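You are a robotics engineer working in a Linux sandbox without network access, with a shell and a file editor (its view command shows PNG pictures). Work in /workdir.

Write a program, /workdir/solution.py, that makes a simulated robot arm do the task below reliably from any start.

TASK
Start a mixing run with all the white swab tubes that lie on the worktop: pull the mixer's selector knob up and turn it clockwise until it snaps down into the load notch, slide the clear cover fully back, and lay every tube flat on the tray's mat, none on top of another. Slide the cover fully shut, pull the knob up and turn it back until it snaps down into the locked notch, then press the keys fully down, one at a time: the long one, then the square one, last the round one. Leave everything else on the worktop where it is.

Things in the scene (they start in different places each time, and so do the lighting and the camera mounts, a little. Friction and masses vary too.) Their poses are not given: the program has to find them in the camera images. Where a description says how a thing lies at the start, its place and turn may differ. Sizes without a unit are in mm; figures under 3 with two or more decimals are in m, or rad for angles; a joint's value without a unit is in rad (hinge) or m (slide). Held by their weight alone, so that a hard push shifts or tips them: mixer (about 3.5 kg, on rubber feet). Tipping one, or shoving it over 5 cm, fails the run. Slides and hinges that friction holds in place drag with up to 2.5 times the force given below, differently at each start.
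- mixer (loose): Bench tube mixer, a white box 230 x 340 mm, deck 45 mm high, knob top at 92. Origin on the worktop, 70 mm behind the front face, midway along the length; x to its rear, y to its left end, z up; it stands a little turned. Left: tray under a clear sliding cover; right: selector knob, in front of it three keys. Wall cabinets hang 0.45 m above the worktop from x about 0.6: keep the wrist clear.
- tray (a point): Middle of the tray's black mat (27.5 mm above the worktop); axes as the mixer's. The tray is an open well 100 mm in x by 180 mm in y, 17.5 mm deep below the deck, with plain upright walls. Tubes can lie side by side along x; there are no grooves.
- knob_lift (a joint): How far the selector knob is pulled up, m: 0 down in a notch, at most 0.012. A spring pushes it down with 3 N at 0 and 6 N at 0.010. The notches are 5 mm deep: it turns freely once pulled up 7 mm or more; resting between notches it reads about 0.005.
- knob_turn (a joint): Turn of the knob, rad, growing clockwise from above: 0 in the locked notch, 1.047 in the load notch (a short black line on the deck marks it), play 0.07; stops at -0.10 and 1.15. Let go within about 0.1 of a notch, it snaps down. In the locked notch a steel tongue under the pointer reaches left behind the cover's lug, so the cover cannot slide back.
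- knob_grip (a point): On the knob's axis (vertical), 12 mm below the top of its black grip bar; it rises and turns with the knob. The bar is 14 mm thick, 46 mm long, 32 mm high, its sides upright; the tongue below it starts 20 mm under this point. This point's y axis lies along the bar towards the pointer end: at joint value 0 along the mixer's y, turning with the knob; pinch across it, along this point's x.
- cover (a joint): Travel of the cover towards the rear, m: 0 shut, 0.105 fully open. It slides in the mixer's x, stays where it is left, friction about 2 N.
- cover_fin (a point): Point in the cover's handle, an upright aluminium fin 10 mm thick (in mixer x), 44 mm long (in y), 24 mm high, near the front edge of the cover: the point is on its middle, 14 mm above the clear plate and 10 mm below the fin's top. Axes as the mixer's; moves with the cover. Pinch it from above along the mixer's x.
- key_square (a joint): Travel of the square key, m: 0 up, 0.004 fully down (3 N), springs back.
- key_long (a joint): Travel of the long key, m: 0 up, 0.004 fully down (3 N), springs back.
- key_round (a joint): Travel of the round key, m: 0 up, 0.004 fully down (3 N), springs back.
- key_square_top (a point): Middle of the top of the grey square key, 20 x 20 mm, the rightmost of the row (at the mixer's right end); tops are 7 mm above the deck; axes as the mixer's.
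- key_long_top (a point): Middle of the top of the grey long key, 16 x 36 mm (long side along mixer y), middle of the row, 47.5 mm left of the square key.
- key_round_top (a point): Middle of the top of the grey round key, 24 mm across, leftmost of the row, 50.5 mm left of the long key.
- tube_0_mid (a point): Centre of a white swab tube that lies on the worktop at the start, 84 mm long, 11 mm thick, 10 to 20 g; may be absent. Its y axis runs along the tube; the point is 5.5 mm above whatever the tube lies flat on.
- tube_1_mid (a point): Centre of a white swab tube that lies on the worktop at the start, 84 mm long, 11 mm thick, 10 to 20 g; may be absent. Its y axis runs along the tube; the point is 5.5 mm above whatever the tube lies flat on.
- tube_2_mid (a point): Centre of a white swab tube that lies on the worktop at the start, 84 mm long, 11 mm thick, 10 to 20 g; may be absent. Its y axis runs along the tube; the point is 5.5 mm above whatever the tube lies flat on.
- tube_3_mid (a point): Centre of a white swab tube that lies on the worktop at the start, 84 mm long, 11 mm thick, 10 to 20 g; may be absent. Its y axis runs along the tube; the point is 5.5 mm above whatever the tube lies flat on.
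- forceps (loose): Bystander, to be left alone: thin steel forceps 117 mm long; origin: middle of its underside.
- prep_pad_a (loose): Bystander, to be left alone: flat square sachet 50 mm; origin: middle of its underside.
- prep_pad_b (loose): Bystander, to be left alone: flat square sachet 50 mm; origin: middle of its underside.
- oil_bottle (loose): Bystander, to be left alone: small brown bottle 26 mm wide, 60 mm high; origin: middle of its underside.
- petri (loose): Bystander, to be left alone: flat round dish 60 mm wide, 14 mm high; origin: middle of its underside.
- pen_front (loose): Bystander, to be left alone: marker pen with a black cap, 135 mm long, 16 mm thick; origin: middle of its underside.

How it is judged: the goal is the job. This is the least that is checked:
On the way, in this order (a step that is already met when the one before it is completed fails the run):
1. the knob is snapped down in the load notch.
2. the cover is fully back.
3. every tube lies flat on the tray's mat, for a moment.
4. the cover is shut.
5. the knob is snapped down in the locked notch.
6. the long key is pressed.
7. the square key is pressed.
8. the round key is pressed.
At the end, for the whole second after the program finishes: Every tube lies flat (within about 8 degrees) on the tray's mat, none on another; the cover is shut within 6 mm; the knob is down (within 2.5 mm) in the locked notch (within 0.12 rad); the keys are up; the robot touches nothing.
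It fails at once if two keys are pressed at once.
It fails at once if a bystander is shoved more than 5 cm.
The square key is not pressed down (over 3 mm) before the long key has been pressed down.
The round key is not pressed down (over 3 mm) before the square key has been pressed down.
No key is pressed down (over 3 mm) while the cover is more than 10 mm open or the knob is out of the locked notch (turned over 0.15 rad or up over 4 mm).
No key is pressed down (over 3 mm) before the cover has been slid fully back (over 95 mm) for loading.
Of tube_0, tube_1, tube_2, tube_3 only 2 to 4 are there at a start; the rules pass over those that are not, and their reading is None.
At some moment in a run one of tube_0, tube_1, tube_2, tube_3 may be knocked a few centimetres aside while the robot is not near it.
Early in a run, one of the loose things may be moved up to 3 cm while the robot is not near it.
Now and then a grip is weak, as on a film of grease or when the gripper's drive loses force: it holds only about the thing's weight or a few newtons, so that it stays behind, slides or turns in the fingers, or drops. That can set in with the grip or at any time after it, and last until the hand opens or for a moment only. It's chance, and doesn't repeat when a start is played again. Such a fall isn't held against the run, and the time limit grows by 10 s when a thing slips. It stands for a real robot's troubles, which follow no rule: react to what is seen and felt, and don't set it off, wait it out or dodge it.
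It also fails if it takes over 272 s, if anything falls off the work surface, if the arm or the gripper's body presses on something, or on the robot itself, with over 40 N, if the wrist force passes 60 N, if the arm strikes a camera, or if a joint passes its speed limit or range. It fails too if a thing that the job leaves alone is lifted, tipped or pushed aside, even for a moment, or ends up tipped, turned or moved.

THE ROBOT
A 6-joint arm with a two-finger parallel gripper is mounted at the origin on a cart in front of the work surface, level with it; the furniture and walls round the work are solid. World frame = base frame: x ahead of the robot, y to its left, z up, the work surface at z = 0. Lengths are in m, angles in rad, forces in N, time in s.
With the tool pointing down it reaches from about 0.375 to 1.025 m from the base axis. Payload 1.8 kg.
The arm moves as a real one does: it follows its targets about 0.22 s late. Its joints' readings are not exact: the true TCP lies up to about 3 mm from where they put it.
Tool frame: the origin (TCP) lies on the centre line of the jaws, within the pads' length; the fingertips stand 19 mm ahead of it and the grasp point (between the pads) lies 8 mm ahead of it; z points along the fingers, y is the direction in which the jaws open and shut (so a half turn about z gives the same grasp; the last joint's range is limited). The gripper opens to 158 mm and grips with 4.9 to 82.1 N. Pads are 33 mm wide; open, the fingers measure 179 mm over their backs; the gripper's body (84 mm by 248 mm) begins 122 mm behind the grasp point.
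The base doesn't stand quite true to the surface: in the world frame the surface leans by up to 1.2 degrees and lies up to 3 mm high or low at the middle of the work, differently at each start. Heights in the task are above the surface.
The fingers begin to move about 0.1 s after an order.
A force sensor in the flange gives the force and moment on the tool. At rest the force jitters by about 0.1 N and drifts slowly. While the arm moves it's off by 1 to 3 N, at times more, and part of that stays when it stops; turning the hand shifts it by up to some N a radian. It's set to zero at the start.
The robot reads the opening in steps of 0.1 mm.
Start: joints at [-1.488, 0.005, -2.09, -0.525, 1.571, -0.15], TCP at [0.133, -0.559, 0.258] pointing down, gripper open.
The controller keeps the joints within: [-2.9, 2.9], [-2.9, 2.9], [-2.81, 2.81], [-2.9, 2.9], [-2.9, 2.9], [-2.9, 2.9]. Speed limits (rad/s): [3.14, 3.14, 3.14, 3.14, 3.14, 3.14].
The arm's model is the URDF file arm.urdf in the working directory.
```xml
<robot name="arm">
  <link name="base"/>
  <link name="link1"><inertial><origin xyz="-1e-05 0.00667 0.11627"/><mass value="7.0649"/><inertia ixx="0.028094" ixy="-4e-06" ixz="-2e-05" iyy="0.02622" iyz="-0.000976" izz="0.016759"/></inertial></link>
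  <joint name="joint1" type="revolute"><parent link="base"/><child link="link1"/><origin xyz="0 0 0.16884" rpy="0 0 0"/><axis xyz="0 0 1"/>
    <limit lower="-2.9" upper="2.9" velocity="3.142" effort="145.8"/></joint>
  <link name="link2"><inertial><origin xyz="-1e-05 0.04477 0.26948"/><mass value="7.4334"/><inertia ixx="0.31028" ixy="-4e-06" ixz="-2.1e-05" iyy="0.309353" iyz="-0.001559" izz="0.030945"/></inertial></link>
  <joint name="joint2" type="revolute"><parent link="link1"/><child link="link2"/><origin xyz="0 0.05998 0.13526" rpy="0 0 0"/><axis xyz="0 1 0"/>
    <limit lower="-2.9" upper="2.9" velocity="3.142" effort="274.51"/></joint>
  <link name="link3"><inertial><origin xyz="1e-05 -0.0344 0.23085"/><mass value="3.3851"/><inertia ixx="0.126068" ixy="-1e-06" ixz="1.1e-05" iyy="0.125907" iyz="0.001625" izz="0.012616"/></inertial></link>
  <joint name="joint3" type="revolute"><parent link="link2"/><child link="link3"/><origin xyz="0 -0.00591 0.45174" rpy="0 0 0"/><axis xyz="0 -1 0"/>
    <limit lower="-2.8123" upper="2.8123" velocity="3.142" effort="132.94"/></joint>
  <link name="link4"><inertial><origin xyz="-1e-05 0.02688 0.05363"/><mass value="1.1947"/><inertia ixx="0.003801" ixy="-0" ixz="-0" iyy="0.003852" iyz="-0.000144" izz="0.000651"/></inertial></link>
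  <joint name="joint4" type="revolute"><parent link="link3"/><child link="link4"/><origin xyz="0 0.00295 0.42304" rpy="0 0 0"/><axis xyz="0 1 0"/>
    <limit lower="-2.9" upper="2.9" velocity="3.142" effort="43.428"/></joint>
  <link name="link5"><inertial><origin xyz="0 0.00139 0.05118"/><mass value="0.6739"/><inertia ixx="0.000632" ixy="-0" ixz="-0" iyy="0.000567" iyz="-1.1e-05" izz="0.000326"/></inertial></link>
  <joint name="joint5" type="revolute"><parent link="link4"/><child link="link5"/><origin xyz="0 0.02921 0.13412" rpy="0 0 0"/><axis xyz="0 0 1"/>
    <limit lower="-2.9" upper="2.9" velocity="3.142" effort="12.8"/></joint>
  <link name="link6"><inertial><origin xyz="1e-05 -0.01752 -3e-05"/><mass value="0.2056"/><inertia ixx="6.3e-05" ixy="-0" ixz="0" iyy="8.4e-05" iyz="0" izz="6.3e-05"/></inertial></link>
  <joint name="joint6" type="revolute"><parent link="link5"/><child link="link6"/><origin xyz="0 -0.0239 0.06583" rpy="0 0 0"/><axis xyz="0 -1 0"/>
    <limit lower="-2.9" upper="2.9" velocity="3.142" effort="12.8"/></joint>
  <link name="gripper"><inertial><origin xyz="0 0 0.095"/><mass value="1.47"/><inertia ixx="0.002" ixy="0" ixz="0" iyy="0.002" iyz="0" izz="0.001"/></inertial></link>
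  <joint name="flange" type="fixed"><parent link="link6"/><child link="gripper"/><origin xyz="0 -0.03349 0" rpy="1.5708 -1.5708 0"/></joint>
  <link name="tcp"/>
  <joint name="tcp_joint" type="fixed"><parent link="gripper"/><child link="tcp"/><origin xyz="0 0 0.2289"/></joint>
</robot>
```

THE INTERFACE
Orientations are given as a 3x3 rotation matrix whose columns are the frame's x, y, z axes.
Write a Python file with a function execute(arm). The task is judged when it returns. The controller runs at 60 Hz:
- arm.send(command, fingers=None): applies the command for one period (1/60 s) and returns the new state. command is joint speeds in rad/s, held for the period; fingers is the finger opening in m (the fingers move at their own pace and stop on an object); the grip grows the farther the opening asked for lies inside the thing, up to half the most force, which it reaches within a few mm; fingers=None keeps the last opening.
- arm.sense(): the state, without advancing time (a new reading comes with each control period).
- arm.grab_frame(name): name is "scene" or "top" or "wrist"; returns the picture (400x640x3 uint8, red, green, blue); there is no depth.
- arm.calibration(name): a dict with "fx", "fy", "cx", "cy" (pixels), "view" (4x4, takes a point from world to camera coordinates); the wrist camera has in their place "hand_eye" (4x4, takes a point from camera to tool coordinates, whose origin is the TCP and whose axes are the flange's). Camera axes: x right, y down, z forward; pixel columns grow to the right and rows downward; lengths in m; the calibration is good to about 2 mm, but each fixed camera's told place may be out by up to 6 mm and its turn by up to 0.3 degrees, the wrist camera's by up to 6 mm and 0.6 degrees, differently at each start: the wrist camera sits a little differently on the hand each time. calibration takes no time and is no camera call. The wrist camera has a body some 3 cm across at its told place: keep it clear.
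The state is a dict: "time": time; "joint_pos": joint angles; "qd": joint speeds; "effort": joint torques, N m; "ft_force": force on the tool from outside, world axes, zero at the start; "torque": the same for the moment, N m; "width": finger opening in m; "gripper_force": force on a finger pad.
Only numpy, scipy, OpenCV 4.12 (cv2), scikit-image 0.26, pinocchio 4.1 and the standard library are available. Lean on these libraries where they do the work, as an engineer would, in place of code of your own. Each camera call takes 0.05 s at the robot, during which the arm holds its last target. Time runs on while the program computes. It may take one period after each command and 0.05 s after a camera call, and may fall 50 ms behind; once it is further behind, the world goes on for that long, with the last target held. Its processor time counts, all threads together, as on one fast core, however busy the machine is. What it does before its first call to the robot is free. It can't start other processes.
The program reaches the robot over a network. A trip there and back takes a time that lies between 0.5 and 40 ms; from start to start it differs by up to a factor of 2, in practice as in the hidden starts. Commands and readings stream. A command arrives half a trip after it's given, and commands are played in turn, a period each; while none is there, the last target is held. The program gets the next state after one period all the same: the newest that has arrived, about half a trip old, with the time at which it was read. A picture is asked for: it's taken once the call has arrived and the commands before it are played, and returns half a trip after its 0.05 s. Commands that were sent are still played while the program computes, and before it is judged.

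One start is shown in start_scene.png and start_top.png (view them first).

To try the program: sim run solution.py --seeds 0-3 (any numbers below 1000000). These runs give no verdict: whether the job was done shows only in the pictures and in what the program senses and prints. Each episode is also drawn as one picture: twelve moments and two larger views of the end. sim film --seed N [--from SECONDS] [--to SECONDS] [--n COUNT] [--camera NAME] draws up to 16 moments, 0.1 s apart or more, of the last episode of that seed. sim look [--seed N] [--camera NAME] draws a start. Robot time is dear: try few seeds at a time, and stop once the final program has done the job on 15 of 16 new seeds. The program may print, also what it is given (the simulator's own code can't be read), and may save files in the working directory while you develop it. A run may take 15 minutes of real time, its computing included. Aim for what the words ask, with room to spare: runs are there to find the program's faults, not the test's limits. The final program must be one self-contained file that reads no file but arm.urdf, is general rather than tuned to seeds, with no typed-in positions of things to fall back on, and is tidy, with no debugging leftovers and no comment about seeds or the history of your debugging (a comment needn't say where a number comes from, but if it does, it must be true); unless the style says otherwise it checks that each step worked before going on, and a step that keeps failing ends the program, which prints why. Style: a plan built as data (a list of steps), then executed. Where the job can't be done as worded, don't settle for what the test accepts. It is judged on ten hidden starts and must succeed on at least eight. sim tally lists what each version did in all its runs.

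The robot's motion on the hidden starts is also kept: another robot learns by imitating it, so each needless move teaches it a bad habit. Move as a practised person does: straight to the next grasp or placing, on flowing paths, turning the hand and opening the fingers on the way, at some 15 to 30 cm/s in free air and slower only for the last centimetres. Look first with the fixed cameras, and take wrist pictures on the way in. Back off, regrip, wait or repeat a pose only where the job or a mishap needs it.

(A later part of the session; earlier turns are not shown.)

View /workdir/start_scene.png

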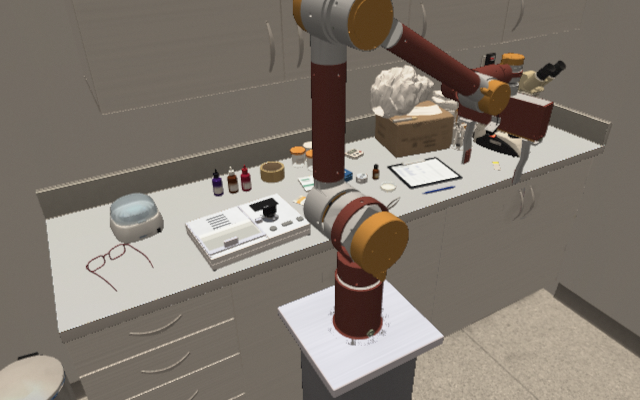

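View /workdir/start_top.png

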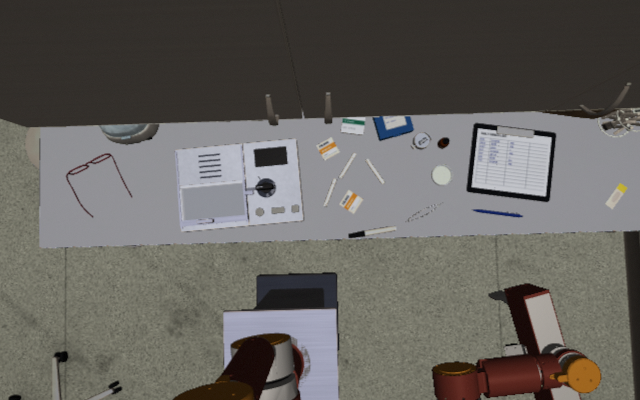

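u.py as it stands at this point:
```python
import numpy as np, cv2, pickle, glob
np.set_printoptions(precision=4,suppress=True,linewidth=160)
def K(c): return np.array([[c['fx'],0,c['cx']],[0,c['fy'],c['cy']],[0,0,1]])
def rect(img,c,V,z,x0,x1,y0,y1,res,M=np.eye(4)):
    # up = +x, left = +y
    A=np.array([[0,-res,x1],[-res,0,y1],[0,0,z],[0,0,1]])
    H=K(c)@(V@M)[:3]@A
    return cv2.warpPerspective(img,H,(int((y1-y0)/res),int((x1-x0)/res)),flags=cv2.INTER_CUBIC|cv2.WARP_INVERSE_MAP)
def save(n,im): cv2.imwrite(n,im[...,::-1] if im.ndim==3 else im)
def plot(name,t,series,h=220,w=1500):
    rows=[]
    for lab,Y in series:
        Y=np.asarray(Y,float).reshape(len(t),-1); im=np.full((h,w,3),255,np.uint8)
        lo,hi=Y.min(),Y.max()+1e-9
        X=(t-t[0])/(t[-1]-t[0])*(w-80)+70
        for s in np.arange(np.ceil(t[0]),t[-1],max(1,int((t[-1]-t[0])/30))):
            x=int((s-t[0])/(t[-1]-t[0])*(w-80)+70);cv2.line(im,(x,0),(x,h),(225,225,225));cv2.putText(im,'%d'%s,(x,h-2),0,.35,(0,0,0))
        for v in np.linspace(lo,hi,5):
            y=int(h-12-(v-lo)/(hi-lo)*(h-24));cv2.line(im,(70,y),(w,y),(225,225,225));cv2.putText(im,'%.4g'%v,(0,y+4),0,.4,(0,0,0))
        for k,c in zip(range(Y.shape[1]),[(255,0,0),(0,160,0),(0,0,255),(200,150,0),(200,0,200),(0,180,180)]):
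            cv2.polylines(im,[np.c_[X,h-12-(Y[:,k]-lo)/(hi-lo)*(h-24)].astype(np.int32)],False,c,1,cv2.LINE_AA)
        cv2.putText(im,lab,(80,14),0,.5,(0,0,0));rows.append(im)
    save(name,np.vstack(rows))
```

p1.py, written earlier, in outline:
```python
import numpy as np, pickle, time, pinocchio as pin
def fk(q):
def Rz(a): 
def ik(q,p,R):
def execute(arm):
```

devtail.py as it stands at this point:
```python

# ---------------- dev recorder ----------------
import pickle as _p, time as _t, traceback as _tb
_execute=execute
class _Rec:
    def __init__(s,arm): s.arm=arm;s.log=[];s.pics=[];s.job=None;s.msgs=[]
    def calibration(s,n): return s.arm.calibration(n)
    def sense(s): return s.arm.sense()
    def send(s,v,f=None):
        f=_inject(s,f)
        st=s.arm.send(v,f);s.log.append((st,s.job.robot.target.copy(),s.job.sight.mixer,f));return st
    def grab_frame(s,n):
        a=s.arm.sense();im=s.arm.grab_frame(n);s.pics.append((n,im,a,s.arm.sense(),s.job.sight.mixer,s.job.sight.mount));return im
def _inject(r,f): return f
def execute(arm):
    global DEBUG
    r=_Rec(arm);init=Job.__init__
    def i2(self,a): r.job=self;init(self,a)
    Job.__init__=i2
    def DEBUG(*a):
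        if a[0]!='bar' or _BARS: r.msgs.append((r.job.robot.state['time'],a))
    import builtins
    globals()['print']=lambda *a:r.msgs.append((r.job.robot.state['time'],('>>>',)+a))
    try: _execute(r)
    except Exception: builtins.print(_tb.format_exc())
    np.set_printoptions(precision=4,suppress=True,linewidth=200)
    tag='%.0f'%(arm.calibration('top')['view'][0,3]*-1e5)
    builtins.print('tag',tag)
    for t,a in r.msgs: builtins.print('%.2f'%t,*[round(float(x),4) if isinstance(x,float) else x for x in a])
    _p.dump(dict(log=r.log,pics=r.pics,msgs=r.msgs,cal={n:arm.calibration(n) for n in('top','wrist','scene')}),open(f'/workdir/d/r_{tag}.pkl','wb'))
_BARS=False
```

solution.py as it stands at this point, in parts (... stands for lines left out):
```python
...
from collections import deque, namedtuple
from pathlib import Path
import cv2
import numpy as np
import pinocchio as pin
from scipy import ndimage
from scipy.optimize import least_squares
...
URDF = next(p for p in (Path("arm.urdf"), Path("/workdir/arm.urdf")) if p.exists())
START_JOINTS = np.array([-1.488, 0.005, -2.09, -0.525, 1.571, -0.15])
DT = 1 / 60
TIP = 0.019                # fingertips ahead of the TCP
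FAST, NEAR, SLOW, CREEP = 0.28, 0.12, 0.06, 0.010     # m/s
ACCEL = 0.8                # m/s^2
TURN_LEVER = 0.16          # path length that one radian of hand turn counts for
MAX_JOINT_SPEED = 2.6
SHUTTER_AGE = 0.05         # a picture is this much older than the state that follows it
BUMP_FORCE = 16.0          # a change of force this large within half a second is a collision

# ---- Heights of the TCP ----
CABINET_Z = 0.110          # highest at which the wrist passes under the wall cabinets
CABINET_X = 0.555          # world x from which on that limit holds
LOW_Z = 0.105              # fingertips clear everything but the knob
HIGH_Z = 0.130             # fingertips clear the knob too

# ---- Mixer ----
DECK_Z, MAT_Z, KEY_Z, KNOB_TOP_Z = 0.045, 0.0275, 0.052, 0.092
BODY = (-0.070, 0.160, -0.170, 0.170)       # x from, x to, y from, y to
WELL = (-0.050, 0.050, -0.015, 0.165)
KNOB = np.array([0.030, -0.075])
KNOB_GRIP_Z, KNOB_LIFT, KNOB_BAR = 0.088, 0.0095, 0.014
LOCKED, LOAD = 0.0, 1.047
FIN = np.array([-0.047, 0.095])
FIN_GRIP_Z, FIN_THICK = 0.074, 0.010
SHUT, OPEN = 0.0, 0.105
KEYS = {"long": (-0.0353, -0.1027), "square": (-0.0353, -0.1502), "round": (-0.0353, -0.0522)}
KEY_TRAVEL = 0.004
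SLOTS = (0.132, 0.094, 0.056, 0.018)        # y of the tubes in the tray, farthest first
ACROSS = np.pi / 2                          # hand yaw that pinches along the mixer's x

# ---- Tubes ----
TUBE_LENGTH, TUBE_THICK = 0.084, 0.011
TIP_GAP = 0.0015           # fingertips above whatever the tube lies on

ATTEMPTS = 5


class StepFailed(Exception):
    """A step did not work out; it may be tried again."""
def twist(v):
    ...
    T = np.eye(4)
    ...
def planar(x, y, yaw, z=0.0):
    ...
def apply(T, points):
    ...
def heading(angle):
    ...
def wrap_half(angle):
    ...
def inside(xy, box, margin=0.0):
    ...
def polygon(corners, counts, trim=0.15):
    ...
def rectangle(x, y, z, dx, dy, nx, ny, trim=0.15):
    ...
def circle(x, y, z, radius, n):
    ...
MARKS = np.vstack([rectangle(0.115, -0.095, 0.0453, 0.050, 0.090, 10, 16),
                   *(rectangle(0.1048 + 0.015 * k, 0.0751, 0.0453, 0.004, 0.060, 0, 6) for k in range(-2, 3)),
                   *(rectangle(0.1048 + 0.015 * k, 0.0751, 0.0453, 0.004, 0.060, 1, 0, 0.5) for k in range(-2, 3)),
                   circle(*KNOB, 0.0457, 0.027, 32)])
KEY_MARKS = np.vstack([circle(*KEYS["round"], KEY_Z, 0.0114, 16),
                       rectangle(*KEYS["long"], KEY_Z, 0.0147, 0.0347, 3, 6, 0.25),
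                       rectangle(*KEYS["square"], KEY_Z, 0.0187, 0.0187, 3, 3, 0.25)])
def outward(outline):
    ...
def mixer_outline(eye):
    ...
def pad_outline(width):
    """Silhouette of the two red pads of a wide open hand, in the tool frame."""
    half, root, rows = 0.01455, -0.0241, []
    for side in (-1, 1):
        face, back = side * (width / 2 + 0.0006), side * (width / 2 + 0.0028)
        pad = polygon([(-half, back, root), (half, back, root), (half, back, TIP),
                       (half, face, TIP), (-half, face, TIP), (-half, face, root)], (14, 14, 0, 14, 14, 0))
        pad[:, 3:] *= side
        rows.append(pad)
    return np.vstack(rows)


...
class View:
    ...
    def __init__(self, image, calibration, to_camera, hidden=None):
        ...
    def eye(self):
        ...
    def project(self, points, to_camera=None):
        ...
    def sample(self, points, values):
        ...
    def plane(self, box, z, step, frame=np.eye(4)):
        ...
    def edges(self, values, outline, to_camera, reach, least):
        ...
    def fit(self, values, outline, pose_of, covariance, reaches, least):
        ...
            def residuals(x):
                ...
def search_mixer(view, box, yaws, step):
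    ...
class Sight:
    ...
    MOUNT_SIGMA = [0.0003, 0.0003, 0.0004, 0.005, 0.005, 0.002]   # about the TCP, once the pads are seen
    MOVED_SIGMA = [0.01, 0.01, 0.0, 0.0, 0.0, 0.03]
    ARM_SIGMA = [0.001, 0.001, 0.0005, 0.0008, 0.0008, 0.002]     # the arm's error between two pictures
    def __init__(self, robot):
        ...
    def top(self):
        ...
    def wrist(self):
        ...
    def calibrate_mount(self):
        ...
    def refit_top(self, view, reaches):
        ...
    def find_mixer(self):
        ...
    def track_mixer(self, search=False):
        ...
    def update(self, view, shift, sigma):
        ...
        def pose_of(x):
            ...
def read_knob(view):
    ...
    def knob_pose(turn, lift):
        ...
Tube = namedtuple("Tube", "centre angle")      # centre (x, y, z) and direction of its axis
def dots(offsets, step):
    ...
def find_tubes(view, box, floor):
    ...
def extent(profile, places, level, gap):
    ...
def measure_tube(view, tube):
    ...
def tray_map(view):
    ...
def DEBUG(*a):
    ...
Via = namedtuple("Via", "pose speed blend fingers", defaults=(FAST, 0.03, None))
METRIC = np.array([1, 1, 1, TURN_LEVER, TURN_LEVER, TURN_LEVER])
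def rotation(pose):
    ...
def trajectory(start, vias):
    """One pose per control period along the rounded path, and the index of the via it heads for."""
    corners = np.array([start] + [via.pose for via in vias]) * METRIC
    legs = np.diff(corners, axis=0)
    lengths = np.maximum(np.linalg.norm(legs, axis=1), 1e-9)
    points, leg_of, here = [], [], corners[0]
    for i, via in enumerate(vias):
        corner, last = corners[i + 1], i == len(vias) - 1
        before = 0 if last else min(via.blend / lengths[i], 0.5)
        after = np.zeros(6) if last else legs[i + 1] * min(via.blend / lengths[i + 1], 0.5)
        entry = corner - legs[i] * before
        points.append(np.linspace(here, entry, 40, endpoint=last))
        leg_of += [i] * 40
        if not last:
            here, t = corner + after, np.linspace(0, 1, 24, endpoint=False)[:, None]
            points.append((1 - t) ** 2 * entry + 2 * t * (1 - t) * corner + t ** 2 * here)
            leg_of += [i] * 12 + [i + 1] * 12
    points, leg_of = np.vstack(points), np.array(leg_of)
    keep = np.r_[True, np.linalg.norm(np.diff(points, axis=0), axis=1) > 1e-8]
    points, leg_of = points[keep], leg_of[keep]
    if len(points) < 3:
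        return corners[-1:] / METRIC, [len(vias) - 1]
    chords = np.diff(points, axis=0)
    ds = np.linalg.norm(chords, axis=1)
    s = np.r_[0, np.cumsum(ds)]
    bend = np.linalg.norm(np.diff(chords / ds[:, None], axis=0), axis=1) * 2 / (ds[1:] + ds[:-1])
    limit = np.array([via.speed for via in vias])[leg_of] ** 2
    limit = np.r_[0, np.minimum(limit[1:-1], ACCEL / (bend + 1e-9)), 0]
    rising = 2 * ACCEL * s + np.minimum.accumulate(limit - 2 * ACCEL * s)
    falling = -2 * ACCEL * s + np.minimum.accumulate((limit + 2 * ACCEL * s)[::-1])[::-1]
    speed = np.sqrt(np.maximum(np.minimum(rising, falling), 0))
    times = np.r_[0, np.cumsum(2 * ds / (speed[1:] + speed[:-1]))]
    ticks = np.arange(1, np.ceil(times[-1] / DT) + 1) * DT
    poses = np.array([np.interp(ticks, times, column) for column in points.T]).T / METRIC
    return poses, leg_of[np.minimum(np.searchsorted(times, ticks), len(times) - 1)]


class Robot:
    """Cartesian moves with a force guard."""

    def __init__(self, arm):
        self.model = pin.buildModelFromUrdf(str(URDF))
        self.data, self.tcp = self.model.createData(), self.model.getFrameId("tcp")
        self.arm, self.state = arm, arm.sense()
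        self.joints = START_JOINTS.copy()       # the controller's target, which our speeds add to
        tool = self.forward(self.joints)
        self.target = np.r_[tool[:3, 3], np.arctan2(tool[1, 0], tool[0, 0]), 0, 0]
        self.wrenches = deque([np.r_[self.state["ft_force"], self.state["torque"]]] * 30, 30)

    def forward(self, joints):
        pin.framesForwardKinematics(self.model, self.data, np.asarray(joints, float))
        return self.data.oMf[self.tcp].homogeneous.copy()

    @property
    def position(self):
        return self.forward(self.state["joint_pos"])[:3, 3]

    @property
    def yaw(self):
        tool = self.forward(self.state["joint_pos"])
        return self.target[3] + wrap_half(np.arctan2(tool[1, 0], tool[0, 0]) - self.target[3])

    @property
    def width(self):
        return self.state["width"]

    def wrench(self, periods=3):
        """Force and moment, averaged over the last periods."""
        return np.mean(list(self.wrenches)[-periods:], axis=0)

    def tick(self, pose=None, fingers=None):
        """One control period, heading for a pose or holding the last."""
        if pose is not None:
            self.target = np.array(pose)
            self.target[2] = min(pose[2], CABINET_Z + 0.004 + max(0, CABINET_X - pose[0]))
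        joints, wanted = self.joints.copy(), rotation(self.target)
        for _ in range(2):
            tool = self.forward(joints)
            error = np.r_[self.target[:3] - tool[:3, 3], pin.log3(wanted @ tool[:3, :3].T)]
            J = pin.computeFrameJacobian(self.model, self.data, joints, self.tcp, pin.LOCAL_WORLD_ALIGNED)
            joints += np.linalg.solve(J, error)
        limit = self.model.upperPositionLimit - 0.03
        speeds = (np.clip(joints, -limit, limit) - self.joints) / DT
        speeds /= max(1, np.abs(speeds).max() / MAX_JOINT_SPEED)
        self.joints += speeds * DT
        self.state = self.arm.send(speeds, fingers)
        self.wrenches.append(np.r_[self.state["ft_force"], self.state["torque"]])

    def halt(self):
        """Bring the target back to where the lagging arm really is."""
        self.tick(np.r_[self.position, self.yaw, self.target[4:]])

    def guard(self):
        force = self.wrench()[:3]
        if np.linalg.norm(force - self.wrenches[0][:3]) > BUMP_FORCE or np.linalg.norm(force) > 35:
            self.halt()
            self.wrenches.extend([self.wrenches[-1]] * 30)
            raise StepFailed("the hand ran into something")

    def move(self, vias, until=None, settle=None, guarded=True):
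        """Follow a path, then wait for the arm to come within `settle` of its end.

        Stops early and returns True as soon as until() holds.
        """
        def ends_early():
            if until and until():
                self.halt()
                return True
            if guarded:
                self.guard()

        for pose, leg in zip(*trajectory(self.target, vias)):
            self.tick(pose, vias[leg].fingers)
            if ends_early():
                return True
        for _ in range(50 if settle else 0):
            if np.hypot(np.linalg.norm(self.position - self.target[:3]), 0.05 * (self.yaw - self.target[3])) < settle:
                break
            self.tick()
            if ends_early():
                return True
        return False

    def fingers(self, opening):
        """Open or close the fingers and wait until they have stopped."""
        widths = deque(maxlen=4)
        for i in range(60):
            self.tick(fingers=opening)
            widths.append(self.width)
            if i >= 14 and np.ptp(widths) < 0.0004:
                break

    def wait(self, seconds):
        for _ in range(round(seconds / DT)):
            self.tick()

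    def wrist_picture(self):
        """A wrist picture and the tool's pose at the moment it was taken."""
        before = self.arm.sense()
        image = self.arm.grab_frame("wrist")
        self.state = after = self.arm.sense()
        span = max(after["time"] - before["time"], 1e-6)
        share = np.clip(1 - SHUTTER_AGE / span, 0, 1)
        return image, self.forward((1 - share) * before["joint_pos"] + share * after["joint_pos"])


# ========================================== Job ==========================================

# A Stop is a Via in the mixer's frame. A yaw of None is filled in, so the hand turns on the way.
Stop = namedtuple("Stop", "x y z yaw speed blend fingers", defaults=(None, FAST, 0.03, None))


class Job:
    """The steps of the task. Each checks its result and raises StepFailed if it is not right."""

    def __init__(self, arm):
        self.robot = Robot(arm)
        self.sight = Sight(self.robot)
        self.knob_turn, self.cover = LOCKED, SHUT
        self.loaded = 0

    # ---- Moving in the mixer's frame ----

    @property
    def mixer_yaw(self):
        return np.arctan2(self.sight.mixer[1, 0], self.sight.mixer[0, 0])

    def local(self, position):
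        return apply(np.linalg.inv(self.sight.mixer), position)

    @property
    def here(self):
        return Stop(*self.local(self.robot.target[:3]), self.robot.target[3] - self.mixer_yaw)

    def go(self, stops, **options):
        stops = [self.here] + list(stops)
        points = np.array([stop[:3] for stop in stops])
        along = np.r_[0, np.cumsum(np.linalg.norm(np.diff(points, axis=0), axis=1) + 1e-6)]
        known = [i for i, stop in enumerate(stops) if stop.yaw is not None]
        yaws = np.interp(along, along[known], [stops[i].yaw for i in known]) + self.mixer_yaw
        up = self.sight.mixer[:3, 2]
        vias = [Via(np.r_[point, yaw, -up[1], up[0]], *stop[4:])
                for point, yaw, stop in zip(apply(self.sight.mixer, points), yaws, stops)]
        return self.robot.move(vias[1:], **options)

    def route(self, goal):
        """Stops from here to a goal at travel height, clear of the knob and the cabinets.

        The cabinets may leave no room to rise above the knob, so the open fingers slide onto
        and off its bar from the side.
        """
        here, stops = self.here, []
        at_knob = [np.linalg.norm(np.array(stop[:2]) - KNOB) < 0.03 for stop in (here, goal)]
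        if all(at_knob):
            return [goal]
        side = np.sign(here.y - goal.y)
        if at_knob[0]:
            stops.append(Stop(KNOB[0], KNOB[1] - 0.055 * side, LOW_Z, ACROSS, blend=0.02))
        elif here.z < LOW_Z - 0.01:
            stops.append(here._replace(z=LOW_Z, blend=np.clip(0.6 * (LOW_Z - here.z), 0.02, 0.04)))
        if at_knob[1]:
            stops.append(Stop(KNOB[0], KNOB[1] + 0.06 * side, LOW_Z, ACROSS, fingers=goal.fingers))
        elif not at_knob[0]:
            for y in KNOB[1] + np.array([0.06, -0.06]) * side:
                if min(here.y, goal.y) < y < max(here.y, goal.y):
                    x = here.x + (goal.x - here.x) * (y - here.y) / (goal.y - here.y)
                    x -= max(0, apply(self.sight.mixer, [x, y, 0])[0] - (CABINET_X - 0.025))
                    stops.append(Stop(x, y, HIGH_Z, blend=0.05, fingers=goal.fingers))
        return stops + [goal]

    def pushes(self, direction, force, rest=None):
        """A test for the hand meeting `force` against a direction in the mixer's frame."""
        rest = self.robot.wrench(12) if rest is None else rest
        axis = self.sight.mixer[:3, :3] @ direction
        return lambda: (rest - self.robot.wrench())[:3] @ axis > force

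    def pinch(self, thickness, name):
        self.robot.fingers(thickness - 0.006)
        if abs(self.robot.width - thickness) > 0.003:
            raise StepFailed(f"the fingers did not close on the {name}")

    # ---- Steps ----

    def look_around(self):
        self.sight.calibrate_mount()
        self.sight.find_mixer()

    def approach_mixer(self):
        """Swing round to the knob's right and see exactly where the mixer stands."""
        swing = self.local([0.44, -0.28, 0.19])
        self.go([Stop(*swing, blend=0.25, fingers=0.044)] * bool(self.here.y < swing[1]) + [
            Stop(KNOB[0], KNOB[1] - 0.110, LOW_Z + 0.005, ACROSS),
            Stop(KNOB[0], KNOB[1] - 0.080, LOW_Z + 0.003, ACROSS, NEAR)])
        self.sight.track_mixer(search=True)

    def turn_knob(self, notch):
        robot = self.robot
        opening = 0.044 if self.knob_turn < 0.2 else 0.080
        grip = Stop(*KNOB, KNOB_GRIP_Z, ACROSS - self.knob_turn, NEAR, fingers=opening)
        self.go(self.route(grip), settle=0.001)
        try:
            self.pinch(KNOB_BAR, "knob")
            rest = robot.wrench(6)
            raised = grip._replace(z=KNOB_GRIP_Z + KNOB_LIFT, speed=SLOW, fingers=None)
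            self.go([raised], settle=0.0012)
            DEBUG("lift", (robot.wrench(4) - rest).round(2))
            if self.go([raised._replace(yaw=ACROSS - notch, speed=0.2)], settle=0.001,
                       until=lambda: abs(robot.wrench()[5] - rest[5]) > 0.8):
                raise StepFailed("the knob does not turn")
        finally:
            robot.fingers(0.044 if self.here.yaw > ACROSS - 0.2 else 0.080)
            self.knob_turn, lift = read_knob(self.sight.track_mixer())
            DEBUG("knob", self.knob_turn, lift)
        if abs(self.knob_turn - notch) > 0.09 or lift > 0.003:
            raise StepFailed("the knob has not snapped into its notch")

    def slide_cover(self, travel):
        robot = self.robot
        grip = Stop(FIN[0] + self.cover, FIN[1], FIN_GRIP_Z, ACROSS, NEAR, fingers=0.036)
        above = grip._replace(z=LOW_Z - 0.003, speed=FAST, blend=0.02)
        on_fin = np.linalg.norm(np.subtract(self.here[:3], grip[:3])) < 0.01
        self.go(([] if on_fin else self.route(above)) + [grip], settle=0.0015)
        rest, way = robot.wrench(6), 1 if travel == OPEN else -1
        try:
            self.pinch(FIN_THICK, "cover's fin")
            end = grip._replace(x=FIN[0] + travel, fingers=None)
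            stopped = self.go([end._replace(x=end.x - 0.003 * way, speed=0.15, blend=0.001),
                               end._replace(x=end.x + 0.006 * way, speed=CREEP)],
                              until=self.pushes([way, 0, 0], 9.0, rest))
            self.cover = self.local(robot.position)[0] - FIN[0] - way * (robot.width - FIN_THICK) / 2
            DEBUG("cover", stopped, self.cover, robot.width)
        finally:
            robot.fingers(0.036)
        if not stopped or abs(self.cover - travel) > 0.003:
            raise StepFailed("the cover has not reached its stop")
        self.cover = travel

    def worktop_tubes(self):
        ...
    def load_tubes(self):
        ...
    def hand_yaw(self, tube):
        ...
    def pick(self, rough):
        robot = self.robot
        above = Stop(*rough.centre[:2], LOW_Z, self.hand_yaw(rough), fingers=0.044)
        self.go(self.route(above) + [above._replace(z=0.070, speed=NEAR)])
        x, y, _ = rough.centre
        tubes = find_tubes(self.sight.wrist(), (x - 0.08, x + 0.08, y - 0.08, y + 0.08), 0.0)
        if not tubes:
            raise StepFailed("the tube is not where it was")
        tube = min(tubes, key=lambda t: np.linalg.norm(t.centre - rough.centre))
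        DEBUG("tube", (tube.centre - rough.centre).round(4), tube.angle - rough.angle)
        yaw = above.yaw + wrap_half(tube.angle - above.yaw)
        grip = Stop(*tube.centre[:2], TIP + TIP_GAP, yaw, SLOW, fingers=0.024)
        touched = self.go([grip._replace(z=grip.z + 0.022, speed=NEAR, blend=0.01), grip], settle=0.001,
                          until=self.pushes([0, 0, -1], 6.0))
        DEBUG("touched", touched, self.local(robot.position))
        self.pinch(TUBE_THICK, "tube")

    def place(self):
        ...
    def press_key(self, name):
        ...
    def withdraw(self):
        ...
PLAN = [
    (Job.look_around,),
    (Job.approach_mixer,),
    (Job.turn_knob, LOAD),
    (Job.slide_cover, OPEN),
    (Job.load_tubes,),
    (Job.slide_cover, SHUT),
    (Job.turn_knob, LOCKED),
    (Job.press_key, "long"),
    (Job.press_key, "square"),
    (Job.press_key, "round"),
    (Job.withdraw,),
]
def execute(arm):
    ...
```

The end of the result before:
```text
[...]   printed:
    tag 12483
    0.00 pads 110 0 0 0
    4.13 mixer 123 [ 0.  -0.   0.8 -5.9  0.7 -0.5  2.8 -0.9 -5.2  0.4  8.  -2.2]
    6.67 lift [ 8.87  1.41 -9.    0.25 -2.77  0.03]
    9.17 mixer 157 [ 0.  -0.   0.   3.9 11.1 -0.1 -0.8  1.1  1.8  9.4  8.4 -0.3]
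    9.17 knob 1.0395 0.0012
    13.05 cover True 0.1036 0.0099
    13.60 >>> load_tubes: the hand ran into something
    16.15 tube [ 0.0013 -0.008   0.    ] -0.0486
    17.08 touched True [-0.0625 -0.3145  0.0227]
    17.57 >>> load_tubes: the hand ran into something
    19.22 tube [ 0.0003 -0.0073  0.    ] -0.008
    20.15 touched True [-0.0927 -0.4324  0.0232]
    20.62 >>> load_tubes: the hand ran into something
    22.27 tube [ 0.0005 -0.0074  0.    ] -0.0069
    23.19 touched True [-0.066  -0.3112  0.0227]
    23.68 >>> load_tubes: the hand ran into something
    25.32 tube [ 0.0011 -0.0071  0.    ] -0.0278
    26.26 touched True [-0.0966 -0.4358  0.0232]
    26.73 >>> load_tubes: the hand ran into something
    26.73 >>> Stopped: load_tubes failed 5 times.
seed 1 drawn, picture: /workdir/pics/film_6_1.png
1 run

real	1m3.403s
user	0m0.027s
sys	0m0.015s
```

```bash
cd /workdir; cat > an.py <<'E'
import sys
from u import *
from p1 import fk
def load(tag): return pickle.load(open(f'd/r_{tag}.pkl','rb'))
def arrs(d):
    L=d['log'];t=np.array([l[0]['time'] for l in L]);Mi=np.linalg.inv(L[-1][2])
    P=np.array([(Mi@fk(l[0]['joint_pos']))[:3,3] for l in L]);T=np.array([(Mi@np.r_[l[1][:3],1])[:3] for l in L])
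    g=lambda k:np.array([l[0][k] for l in L])
    return t,P,T,g
if __name__=='__main__':
    d=load(sys.argv[1]);t,P,T,g=arrs(d);a,b=map(float,sys.argv[2:4]);k=(t>a)&(t<b)
    sp=np.linalg.norm(np.gradient(P,t,axis=0),axis=1)
    plot('m.png',t[k],[(n,np.c_[P[k,i],T[k,i]]*1000) for i,n in enumerate('xyz')]+[('F',g('ft_force')[k]),('T',g('torque')[k]),('w,gf',np.c_[np.minimum(g('width')[k]*1000,50),g('gripper_force')[k]]),('speed,q6d/8',np.c_[sp,abs(g('qd')[:,5])/8][k])],h=200)
    ims=[cv2.putText(p[1].copy(),'%.1f'%p[3]['time'],(5,20),0,.6,(255,255,0)) for p in d['pics'] if a<p[3]['time']<b][:12]
    while len(ims)%3: ims.append(ims[0]*0)
    if ims: save('m2.png',np.vstack([np.hstack(ims[i:i+3]) for i in range(0,len(ims),3)]))
E
python an.py 12483 4 18.5
```

View /workdir/m.png

View /workdir/m2.png

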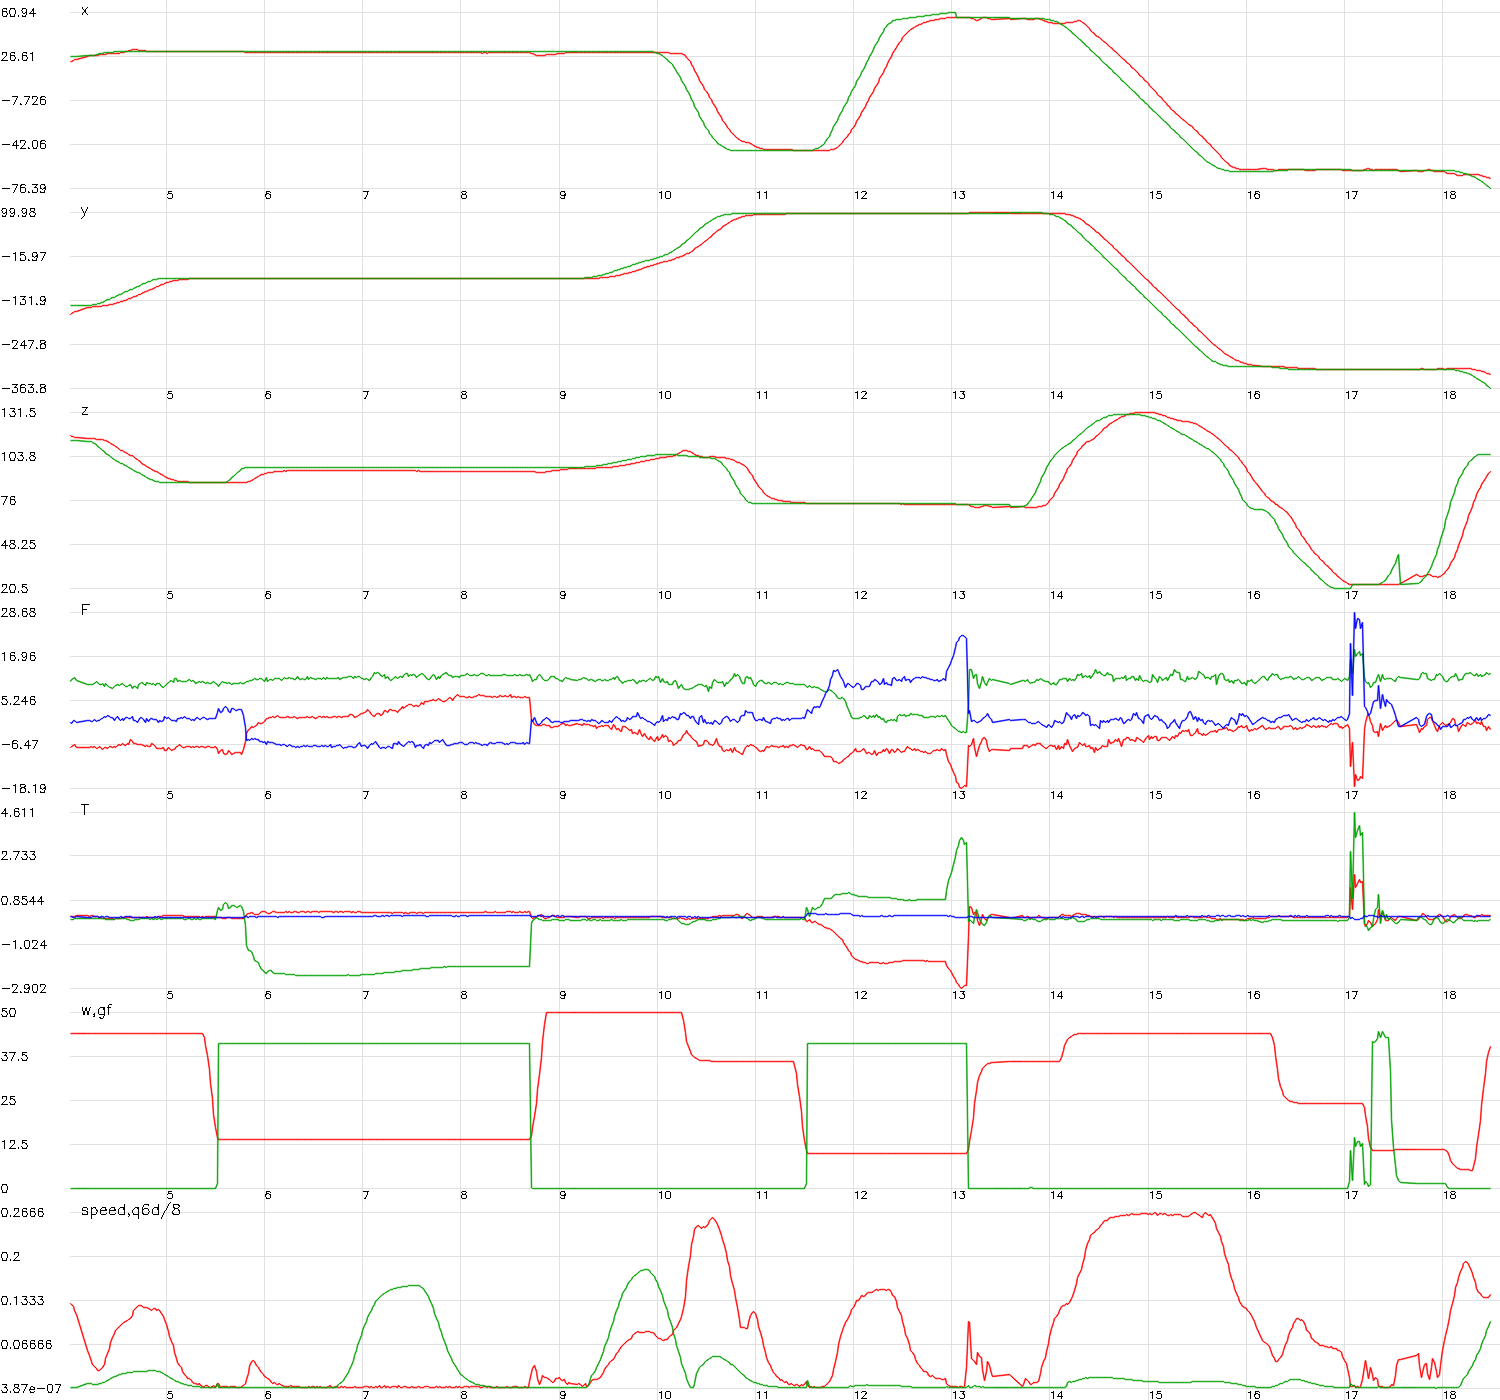

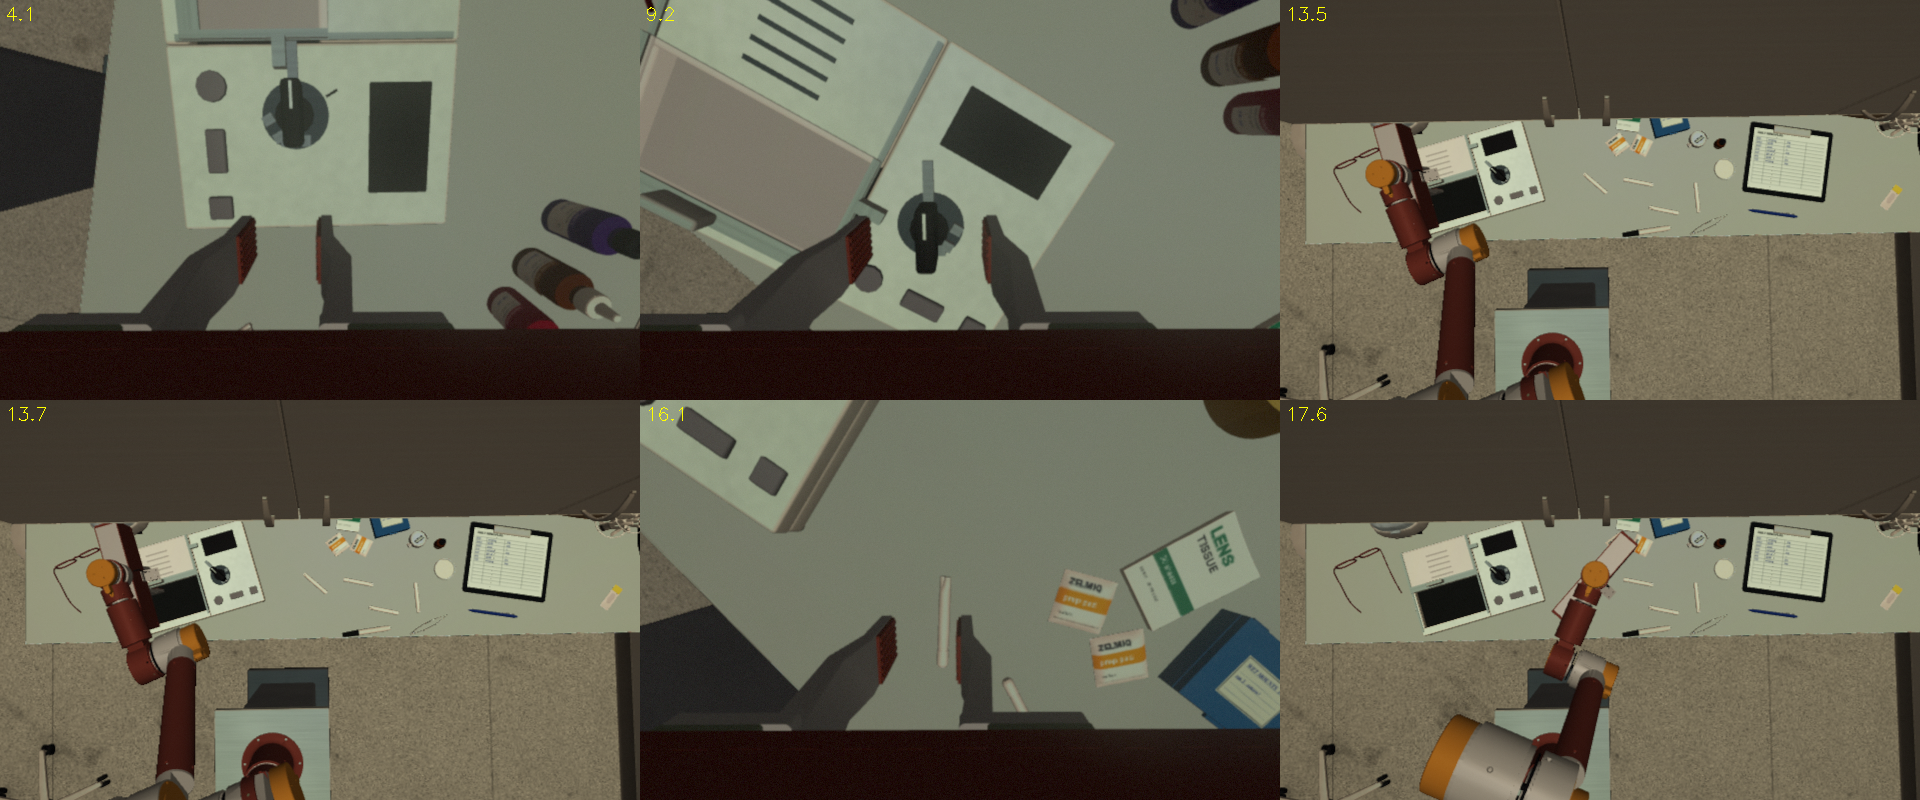

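```bash
cd /workdir; cat > ed.py <<'E'
class Ed:
    def __init__(s,f='solution.py'): s.f=f;s.s=open(f).read()
    def rep(s,a,b):
        assert s.s.count(a)==1,(s.s.count(a),a); s.s=s.s.replace(a,b)
    def between(s,a,b,new):
        i=s.s.index(a);j=s.s.index(b,i+1);s.s=s.s[:i]+new+s.s[j:]
    def save(s): open(s.f,'w').write(s.s)
E
python - <<'E'
from ed import Ed
e=Ed()
e.rep("BUMP_FORCE = 16.0          # a change of force this large within half a second is a collision","BUMP_FORCE = 25.0          # N; more than this stops a move\nGIVE = 0.0006              # m/s per N, where the hand gives way to a guide")
e.rep("half, root, rows = 0.01455, -0.0241, []","half, root, end, rows = 0.01455, -0.0256, 0.0172, []")
e.rep("(half, back, TIP),\n                       (half, face, TIP), (-half, face, TIP)","(half, back, end),\n                       (half, face, end), (-half, face, end)")
e.rep("0.088, 0.0095, 0.014","0.088, 0.012, 0.014")
e.rep("TIP_GAP = 0.0015","TIP_GAP = 0.0022")
e.rep('''        self.wrenches = deque([np.r_[self.state["ft_force"], self.state["torque"]]] * 30, 30)
''','''        self.start_rotation = self.rotation = tool[:3, :3]
        self.bias = np.zeros(3)                 # the force sensor's offset, which turns with the hand
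        self.readings = deque([np.zeros(6)], 15)
''')
e.between("    def wrench(self","    def tick",'''    def wrench(self, periods=3):
        """Force and moment from outside, averaged over the last periods."""
        offset = np.r_[(self.rotation - self.start_rotation) @ self.bias, 0, 0, 0]
        return np.mean(list(self.readings)[-periods:], axis=0) - offset

    def learn_bias(self):
        """To be called in free air, with the hand turned well away from its start."""
        self.bias += np.linalg.lstsq(self.rotation - self.start_rotation, self.wrench(15)[:3], rcond=0.2)[0]

''')
e.rep('''        self.wrenches.append(np.r_[self.state["ft_force"], self.state["torque"]])
''','''        self.rotation = self.forward(self.state["joint_pos"])[:3, :3]
        self.readings.append(np.r_[self.state["ft_force"], self.state["torque"]])
''')
e.between("    def guard(self","    def fingers",'''    def move(self, vias, until=None, settle=None, give=np.zeros((3, 3))):
        """Follow a path, then wait for the arm to come within `settle` of its end.

        Stops early and returns True as soon as until() holds. The hand yields to forces in
        the directions that `give` projects onto.
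        """
        limit = max(BUMP_FORCE, np.linalg.norm(self.wrench()[:3]) + 5)
        poses, legs = trajectory(self.target, vias)
        shift = np.zeros(6)
        for i in range(len(poses) + (45 if settle else 0)):
            if i >= len(poses) and np.hypot(np.linalg.norm(self.position - self.target[:3]),
                                            0.05 * (self.yaw - self.target[3])) < settle:
                break
            k, force = min(i, len(poses) - 1), self.wrench()[:3]
            if np.linalg.norm(force) > limit:
                self.halt()
                raise StepFailed("the hand ran into something")
            shift[:3] += give @ force * GIVE * DT
            self.tick(poses[k] + shift, vias[legs[k]].fingers)
            if until and until():
                self.halt()
                return True
        return False

''')
e.between("    def pushes(","    # ---- Steps",'''    def pushes(self, direction, force):
        """A test for the hand meeting `force` against a direction in the mixer's frame."""
        axis = self.sight.mixer[:3, :3] @ direction
        return lambda: -self.robot.wrench()[:3] @ axis > force

    def pinch(self, thickness, name, squeeze=0.006):
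        self.robot.fingers(thickness - squeeze)
        if abs(self.robot.width - thickness) > 0.001:
            raise StepFailed(f"the fingers did not close on the {name}")

''')
e.rep("        self.sight.track_mixer(search=True)","        self.robot.learn_bias()\n        self.sight.track_mixer(search=True)")
e.rep('''self.go([raised], settle=0.0012)
            DEBUG("lift", (robot.wrench(4) - rest).round(2))''','''self.go([raised], settle=0.004)
            DEBUG("lift", (robot.wrench(4)).round(2), self.local(robot.position))''')
e.rep("speed=0.2)], settle=0.001,","speed=0.22)],")
e.rep('''                raise StepFailed("the knob does not turn")
''','''                raise StepFailed("the knob does not turn")
            robot.wait(0.25)
''')
e.rep("rest, way = robot.wrench(6), 1 if travel == OPEN else -1","way, slide = 1 if travel == OPEN else -1, self.sight.mixer[:3, 0]")
e.rep('''"cover's fin")''','''"cover's fin", 0.002)''')
e.rep("until=self.pushes([way, 0, 0], 9.0, rest))","until=self.pushes([way, 0, 0], 9.0), give=np.eye(3) - np.outer(slide, slide))")
e.rep('''        self.cover = travel
''','''        self.cover = travel
        self.sight.track_mixer()
''')
e.rep('''        touched = self.go([grip._replace(z=grip.z + 0.022, speed=NEAR, blend=0.01), grip], settle=0.001,
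                          until=self.pushes([0, 0, -1], 6.0))''','''        touched = self.go([grip._replace(z=grip.z + 0.022, speed=NEAR, blend=0.01), grip._replace(z=grip.z+.003,blend=.001), grip._replace(z=grip.z-.008,speed=CREEP)], settle=0.001,
                          until=self.pushes([0, 0, -1], 3.5))''')
e.rep('''        self.pinch(TUBE_THICK, "tube")''','''        self.go([self.here._replace(z=self.here.z+.002)],settle=.0007)
        self.pinch(TUBE_THICK, "tube")''')
e.save()
E
cat solution.py devtail.py | sed 's/_BARS=False/_BARS=False/' > dev.py; time sim run dev.py --seeds 1,15,20
```

```text
seed 1: ran (21.07 s, 0.42 s of it while the program computed)
  peaks (forces smoothed over 0.04 s; joint_speed as a share of its limit): {'wrist_N': 22.69, 'joint_speed': 0.46}
  printed:
    tag 12483
    0.00 pads 111 0 0 0
    4.10 mixer 124 [ 0.  -0.  -0.  -1.1  0.4 -0.   2.3 -0.9 -2.7  0.3 13.3 -2.7]
    6.00 lift [ 7.37  0.32 -6.83  0.29 -2.41  0.15] [ 0.0296 -0.0751  0.0962]
    7.87 mixer 157 [ 0.  -0.   0.   1.5 10.3 -0.1 -0.5  1.2  1.9 11.1  5.4 -0. ]
    7.87 knob 1.0367 0.0013
    11.95 cover True 0.1037 0.0099
    12.38 mixer 35 [ 0.  -0.  -0.  -5.1 -2.1 -0.1  0.2 -0.6 -1.1 -6.6 -2.3  0.3]
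    12.38 mixer 13 [-0.1  0.  -0.1 -0.4  0.1 -0.   0.9 -0.4 -0.4 -0.6 -0.4 17.3]
    12.38 >>> slide_cover 0.105: the wrist camera does not see the mixer
    13.71 cover True 0.1043 0.0099
    14.12 mixer 30 [ 0.  -0.  -0.  -2.5 -2.3 -0.1 -0.  -0.3 -0.6 -4.  -0.1 -0. ]
    14.12 mixer 11 [ 0.1 -0.  -0.  -1.5 -3.5  0.5  3.2 -4.  -1.1 -4.1  0.4 29. ]
    14.12 >>> slide_cover 0.105: the wrist camera does not see the mixer
    15.53 cover True 0.1043 0.0099
    15.95 mixer 30 [ 0.  -0.  -0.  -2.6 -4.  -0.1 -0.  -0.4 -0.9 -5.   0.5 -0.9]
    15.95 mixer 11 [ 0.  -0.  -0.  -2.2 -4.1 -0.1  5.5 -6.3 -2.5 -6.5 -2.6 53.6]
    15.95 >>> slide_cover 0.105: the wrist camera does not see the mixer
    17.34 cover True 0.1043 0.0099
    17.76 mixer 30 [ 0.  -0.  -0.  -2.  -3.5 -0.   0.  -0.3 -0.9 -4.3  0.1 -0.5]
    17.76 mixer 12 [ 0.  -0.  -0.  -1.1 -3.3 -0.1  0.4 -0.8 -1.7 -4.3 -0.4 11.4]
    17.76 >>> slide_cover 0.105: the wrist camera does not see the mixer
    19.29 cover True 0.1043 0.0099
    19.71 mixer 28 [ 0.  -0.  -0.  -2.6 -2.3 -0.2 -0.1 -0.2 -0.8 -4.3 -0.9 -1. ]
    19.71 mixer 15 [ 0.   0.  -0.  -0.4 -4.3 -0.   6.4 -3.6 -2.1 -4.2 -0.9 66.1]
    19.71 >>> slide_cover 0.105: the wrist camera does not see the mixer
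    19.71 >>> Stopped: slide_cover 0.105 failed 5 times.
seed 15: ran (21.03 s, 0.31 s of it while the program computed)
  peaks (forces smoothed over 0.04 s; joint_speed as a share of its limit): {'wrist_N': 16.62, 'joint_speed': 0.47}
  printed:
    tag 11839
    0.00 pads 103 0 0 0
    3.86 mixer 91 [-0.   0.  -0.   0.4  0.9  0.  -1.1  0.3 -4.  -2.7 -2.8  2.7]
    5.85 lift [ 9.71 -2.06 -6.63 -0.26 -2.82  0.17] [ 0.0297 -0.0752  0.0961]
    7.72 mixer 152 [ 0.  -0.1  1.  -6.   4.  -0.4 -0.4 -0.1  2.4 14.2  5.4 -3.1]
    7.72 knob 1.0405 0.0008
    11.93 cover True 0.1042 0.0099
    12.34 mixer 30 [-0.   0.   0.   0.5  3.4 -0.1  0.   0.1  0.3  2.  -2.9 -0.5]
    12.34 mixer 15 [-0.1 -0.  -0.1 -0.4 -1.6 -0.  -0.6  0.2 -0.6 -1.8  0.5  5. ]
    12.34 >>> slide_cover 0.105: the wrist camera does not see the mixer
    13.88 cover True 0.1042 0.0099
    14.29 mixer 30 [-0.  -0.   0.   0.7  3.7 -0.1  0.   0.4  0.4  2.4 -2.6 -0.3]
    14.29 mixer 14 [-0.3  0.  -0.1  0.1 -0.3  0.1  3.3 -3.9 -0.9 -0.4  0.3 -0.6]
    14.29 >>> slide_cover 0.105: the wrist camera does not see the mixer
    15.57 cover True 0.1042 0.0099
    15.99 mixer 29 [-0.   0.   0.   0.7  4.  -0.   0.1  0.3  0.4  2.5 -2.8 -0.2]
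    15.99 mixer 12 [-0.  -0.   0.  -0.7  2.   0.1  6.4 -1.6  0.1  0.3 -2.  67.9]
    15.99 >>> slide_cover 0.105: the wrist camera does not see the mixer
    17.41 cover True 0.1042 0.0099
    17.82 mixer 29 [-0.  -0.   0.   0.7  3.1 -0.1  0.   0.3  0.4  2.2 -2.1 -0.5]
    17.82 mixer 12 [ 0.  -0.  -0.  -2.5 -2.9 -0.1  3.2 -5.4 -1.  -5.  -0.5 22.8]
    17.82 >>> slide_cover 0.105: the wrist camera does not see the mixer
    19.26 cover True 0.1042 0.0099
    19.68 mixer 29 [-0.  -0.   0.   1.4  3.9 -0.   0.   0.5  0.6  3.3 -2.1  0.2]
    19.68 mixer 13 [ 0.1 -0.   0.  -0.7 -1.9  1.1  1.8 -3.6 -1.  -2.6  0.3  7.8]
    19.68 >>> slide_cover 0.105: the wrist camera does not see the mixer
    19.68 >>> Stopped: slide_cover 0.105 failed 5 times.
seed 20: ran (20.28 s, 0.46 s of it while the program computed)
  peaks (forces smoothed over 0.04 s; joint_speed as a share of its limit): {'wrist_N': 17.72, 'joint_speed': 0.45}
  printed:
    tag 14235
    0.00 pads 107 0 0 0
    3.81 mixer 121 [ 0.  -0.  -0.   1.5  3.9 -0.  -0.3 -1.6 -3.2 -9.1 -4.2 -6.4]
    5.76 lift [ 7.34 -0.54 -6.53 -0.33 -2.48 -0.25] [ 0.0297 -0.075   0.0963]
    7.63 mixer 152 [ 0.   0.   0.   1.3  5.6 -0.1 -0.5  1.   1.3  5.2  4.5 -0.4]
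    7.63 knob 1.0288 0.0015
    11.72 cover True 0.1039 0.0099
    12.13 mixer 31 [-0.   0.  -0.  -3.5 -1.6 -0.3 -0.2 -0.4 -0.8 -4.8 -1.8  1.7]
    12.13 mixer 13 [ 0.   0.  -0.  -1.3 -6.3 -0.1 -0.1 -1.4 -1.3 -5.3  1.6 18.3]
    12.13 >>> slide_cover 0.105: the wrist camera does not see the mixer
    13.44 cover True 0.1038 0.0099
    13.86 mixer 26 [-0.  -0.  -0.  -3.6 -0.8 -0.4 -0.3 -0.3 -0.8 -4.7 -2.6  0.1]
    13.86 mixer 9 [ 0.   0.  -0.  -0.6 -1.6 -0.   2.2 -6.1 -0.4 -1.7  0.4 28.3]
    13.86 >>> slide_cover 0.105: the wrist camera does not see the mixer
    15.10 cover True 0.1039 0.0099
    15.52 mixer 30 [-0.  -0.  -0.  -5.9 -1.4 -0.3 -0.1 -0.6 -1.  -6.8 -2.8  1.1]
    15.52 mixer 10 [ 0.  -0.  -0.  -0.5 -1.3  0.2  0.7 -1.1 -0.5 -1.5  0.2 22.6]
    15.52 >>> slide_cover 0.105: the wrist camera does not see the mixer
    16.78 cover True 0.1038 0.0099
    17.20 mixer 31 [-0.  -0.  -0.  -6.5 -0.3 -0.4 -0.  -0.5 -0.9 -6.9 -4.2  1.2]
    17.20 mixer 10 [ 0.  -0.  -0.  -1.3 -4.4 -0.1  1.5 -1.8 -0.9 -4.3  1.2 20.9]
    17.20 >>> slide_cover 0.105: the wrist camera does not see the mixer
    18.47 cover True 0.1038 0.0099
    18.88 mixer 31 [-0.  -0.  -0.  -5.6 -0.9 -0.3 -0.1 -0.5 -0.9 -6.3 -3.2  0.8]
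    18.88 mixer 11 [ 0.  -0.  -0.  -0.3 -0.9  0.2  1.  -1.3 -0.5 -1.   0.1 25.9]
    18.88 >>> slide_cover 0.105: the wrist camera does not see the mixer
    18.88 >>> Stopped: slide_cover 0.105 failed 5 times.
seed 1 drawn, picture: /workdir/pics/film_9_1.png
seed 15 drawn, picture: /workdir/pics/film_9_15.png
seed 20 drawn, picture: /workdir/pics/film_9_20.png
3 run

real	0m38.308s
user	0m0.039s
sys	0m0.004s
```

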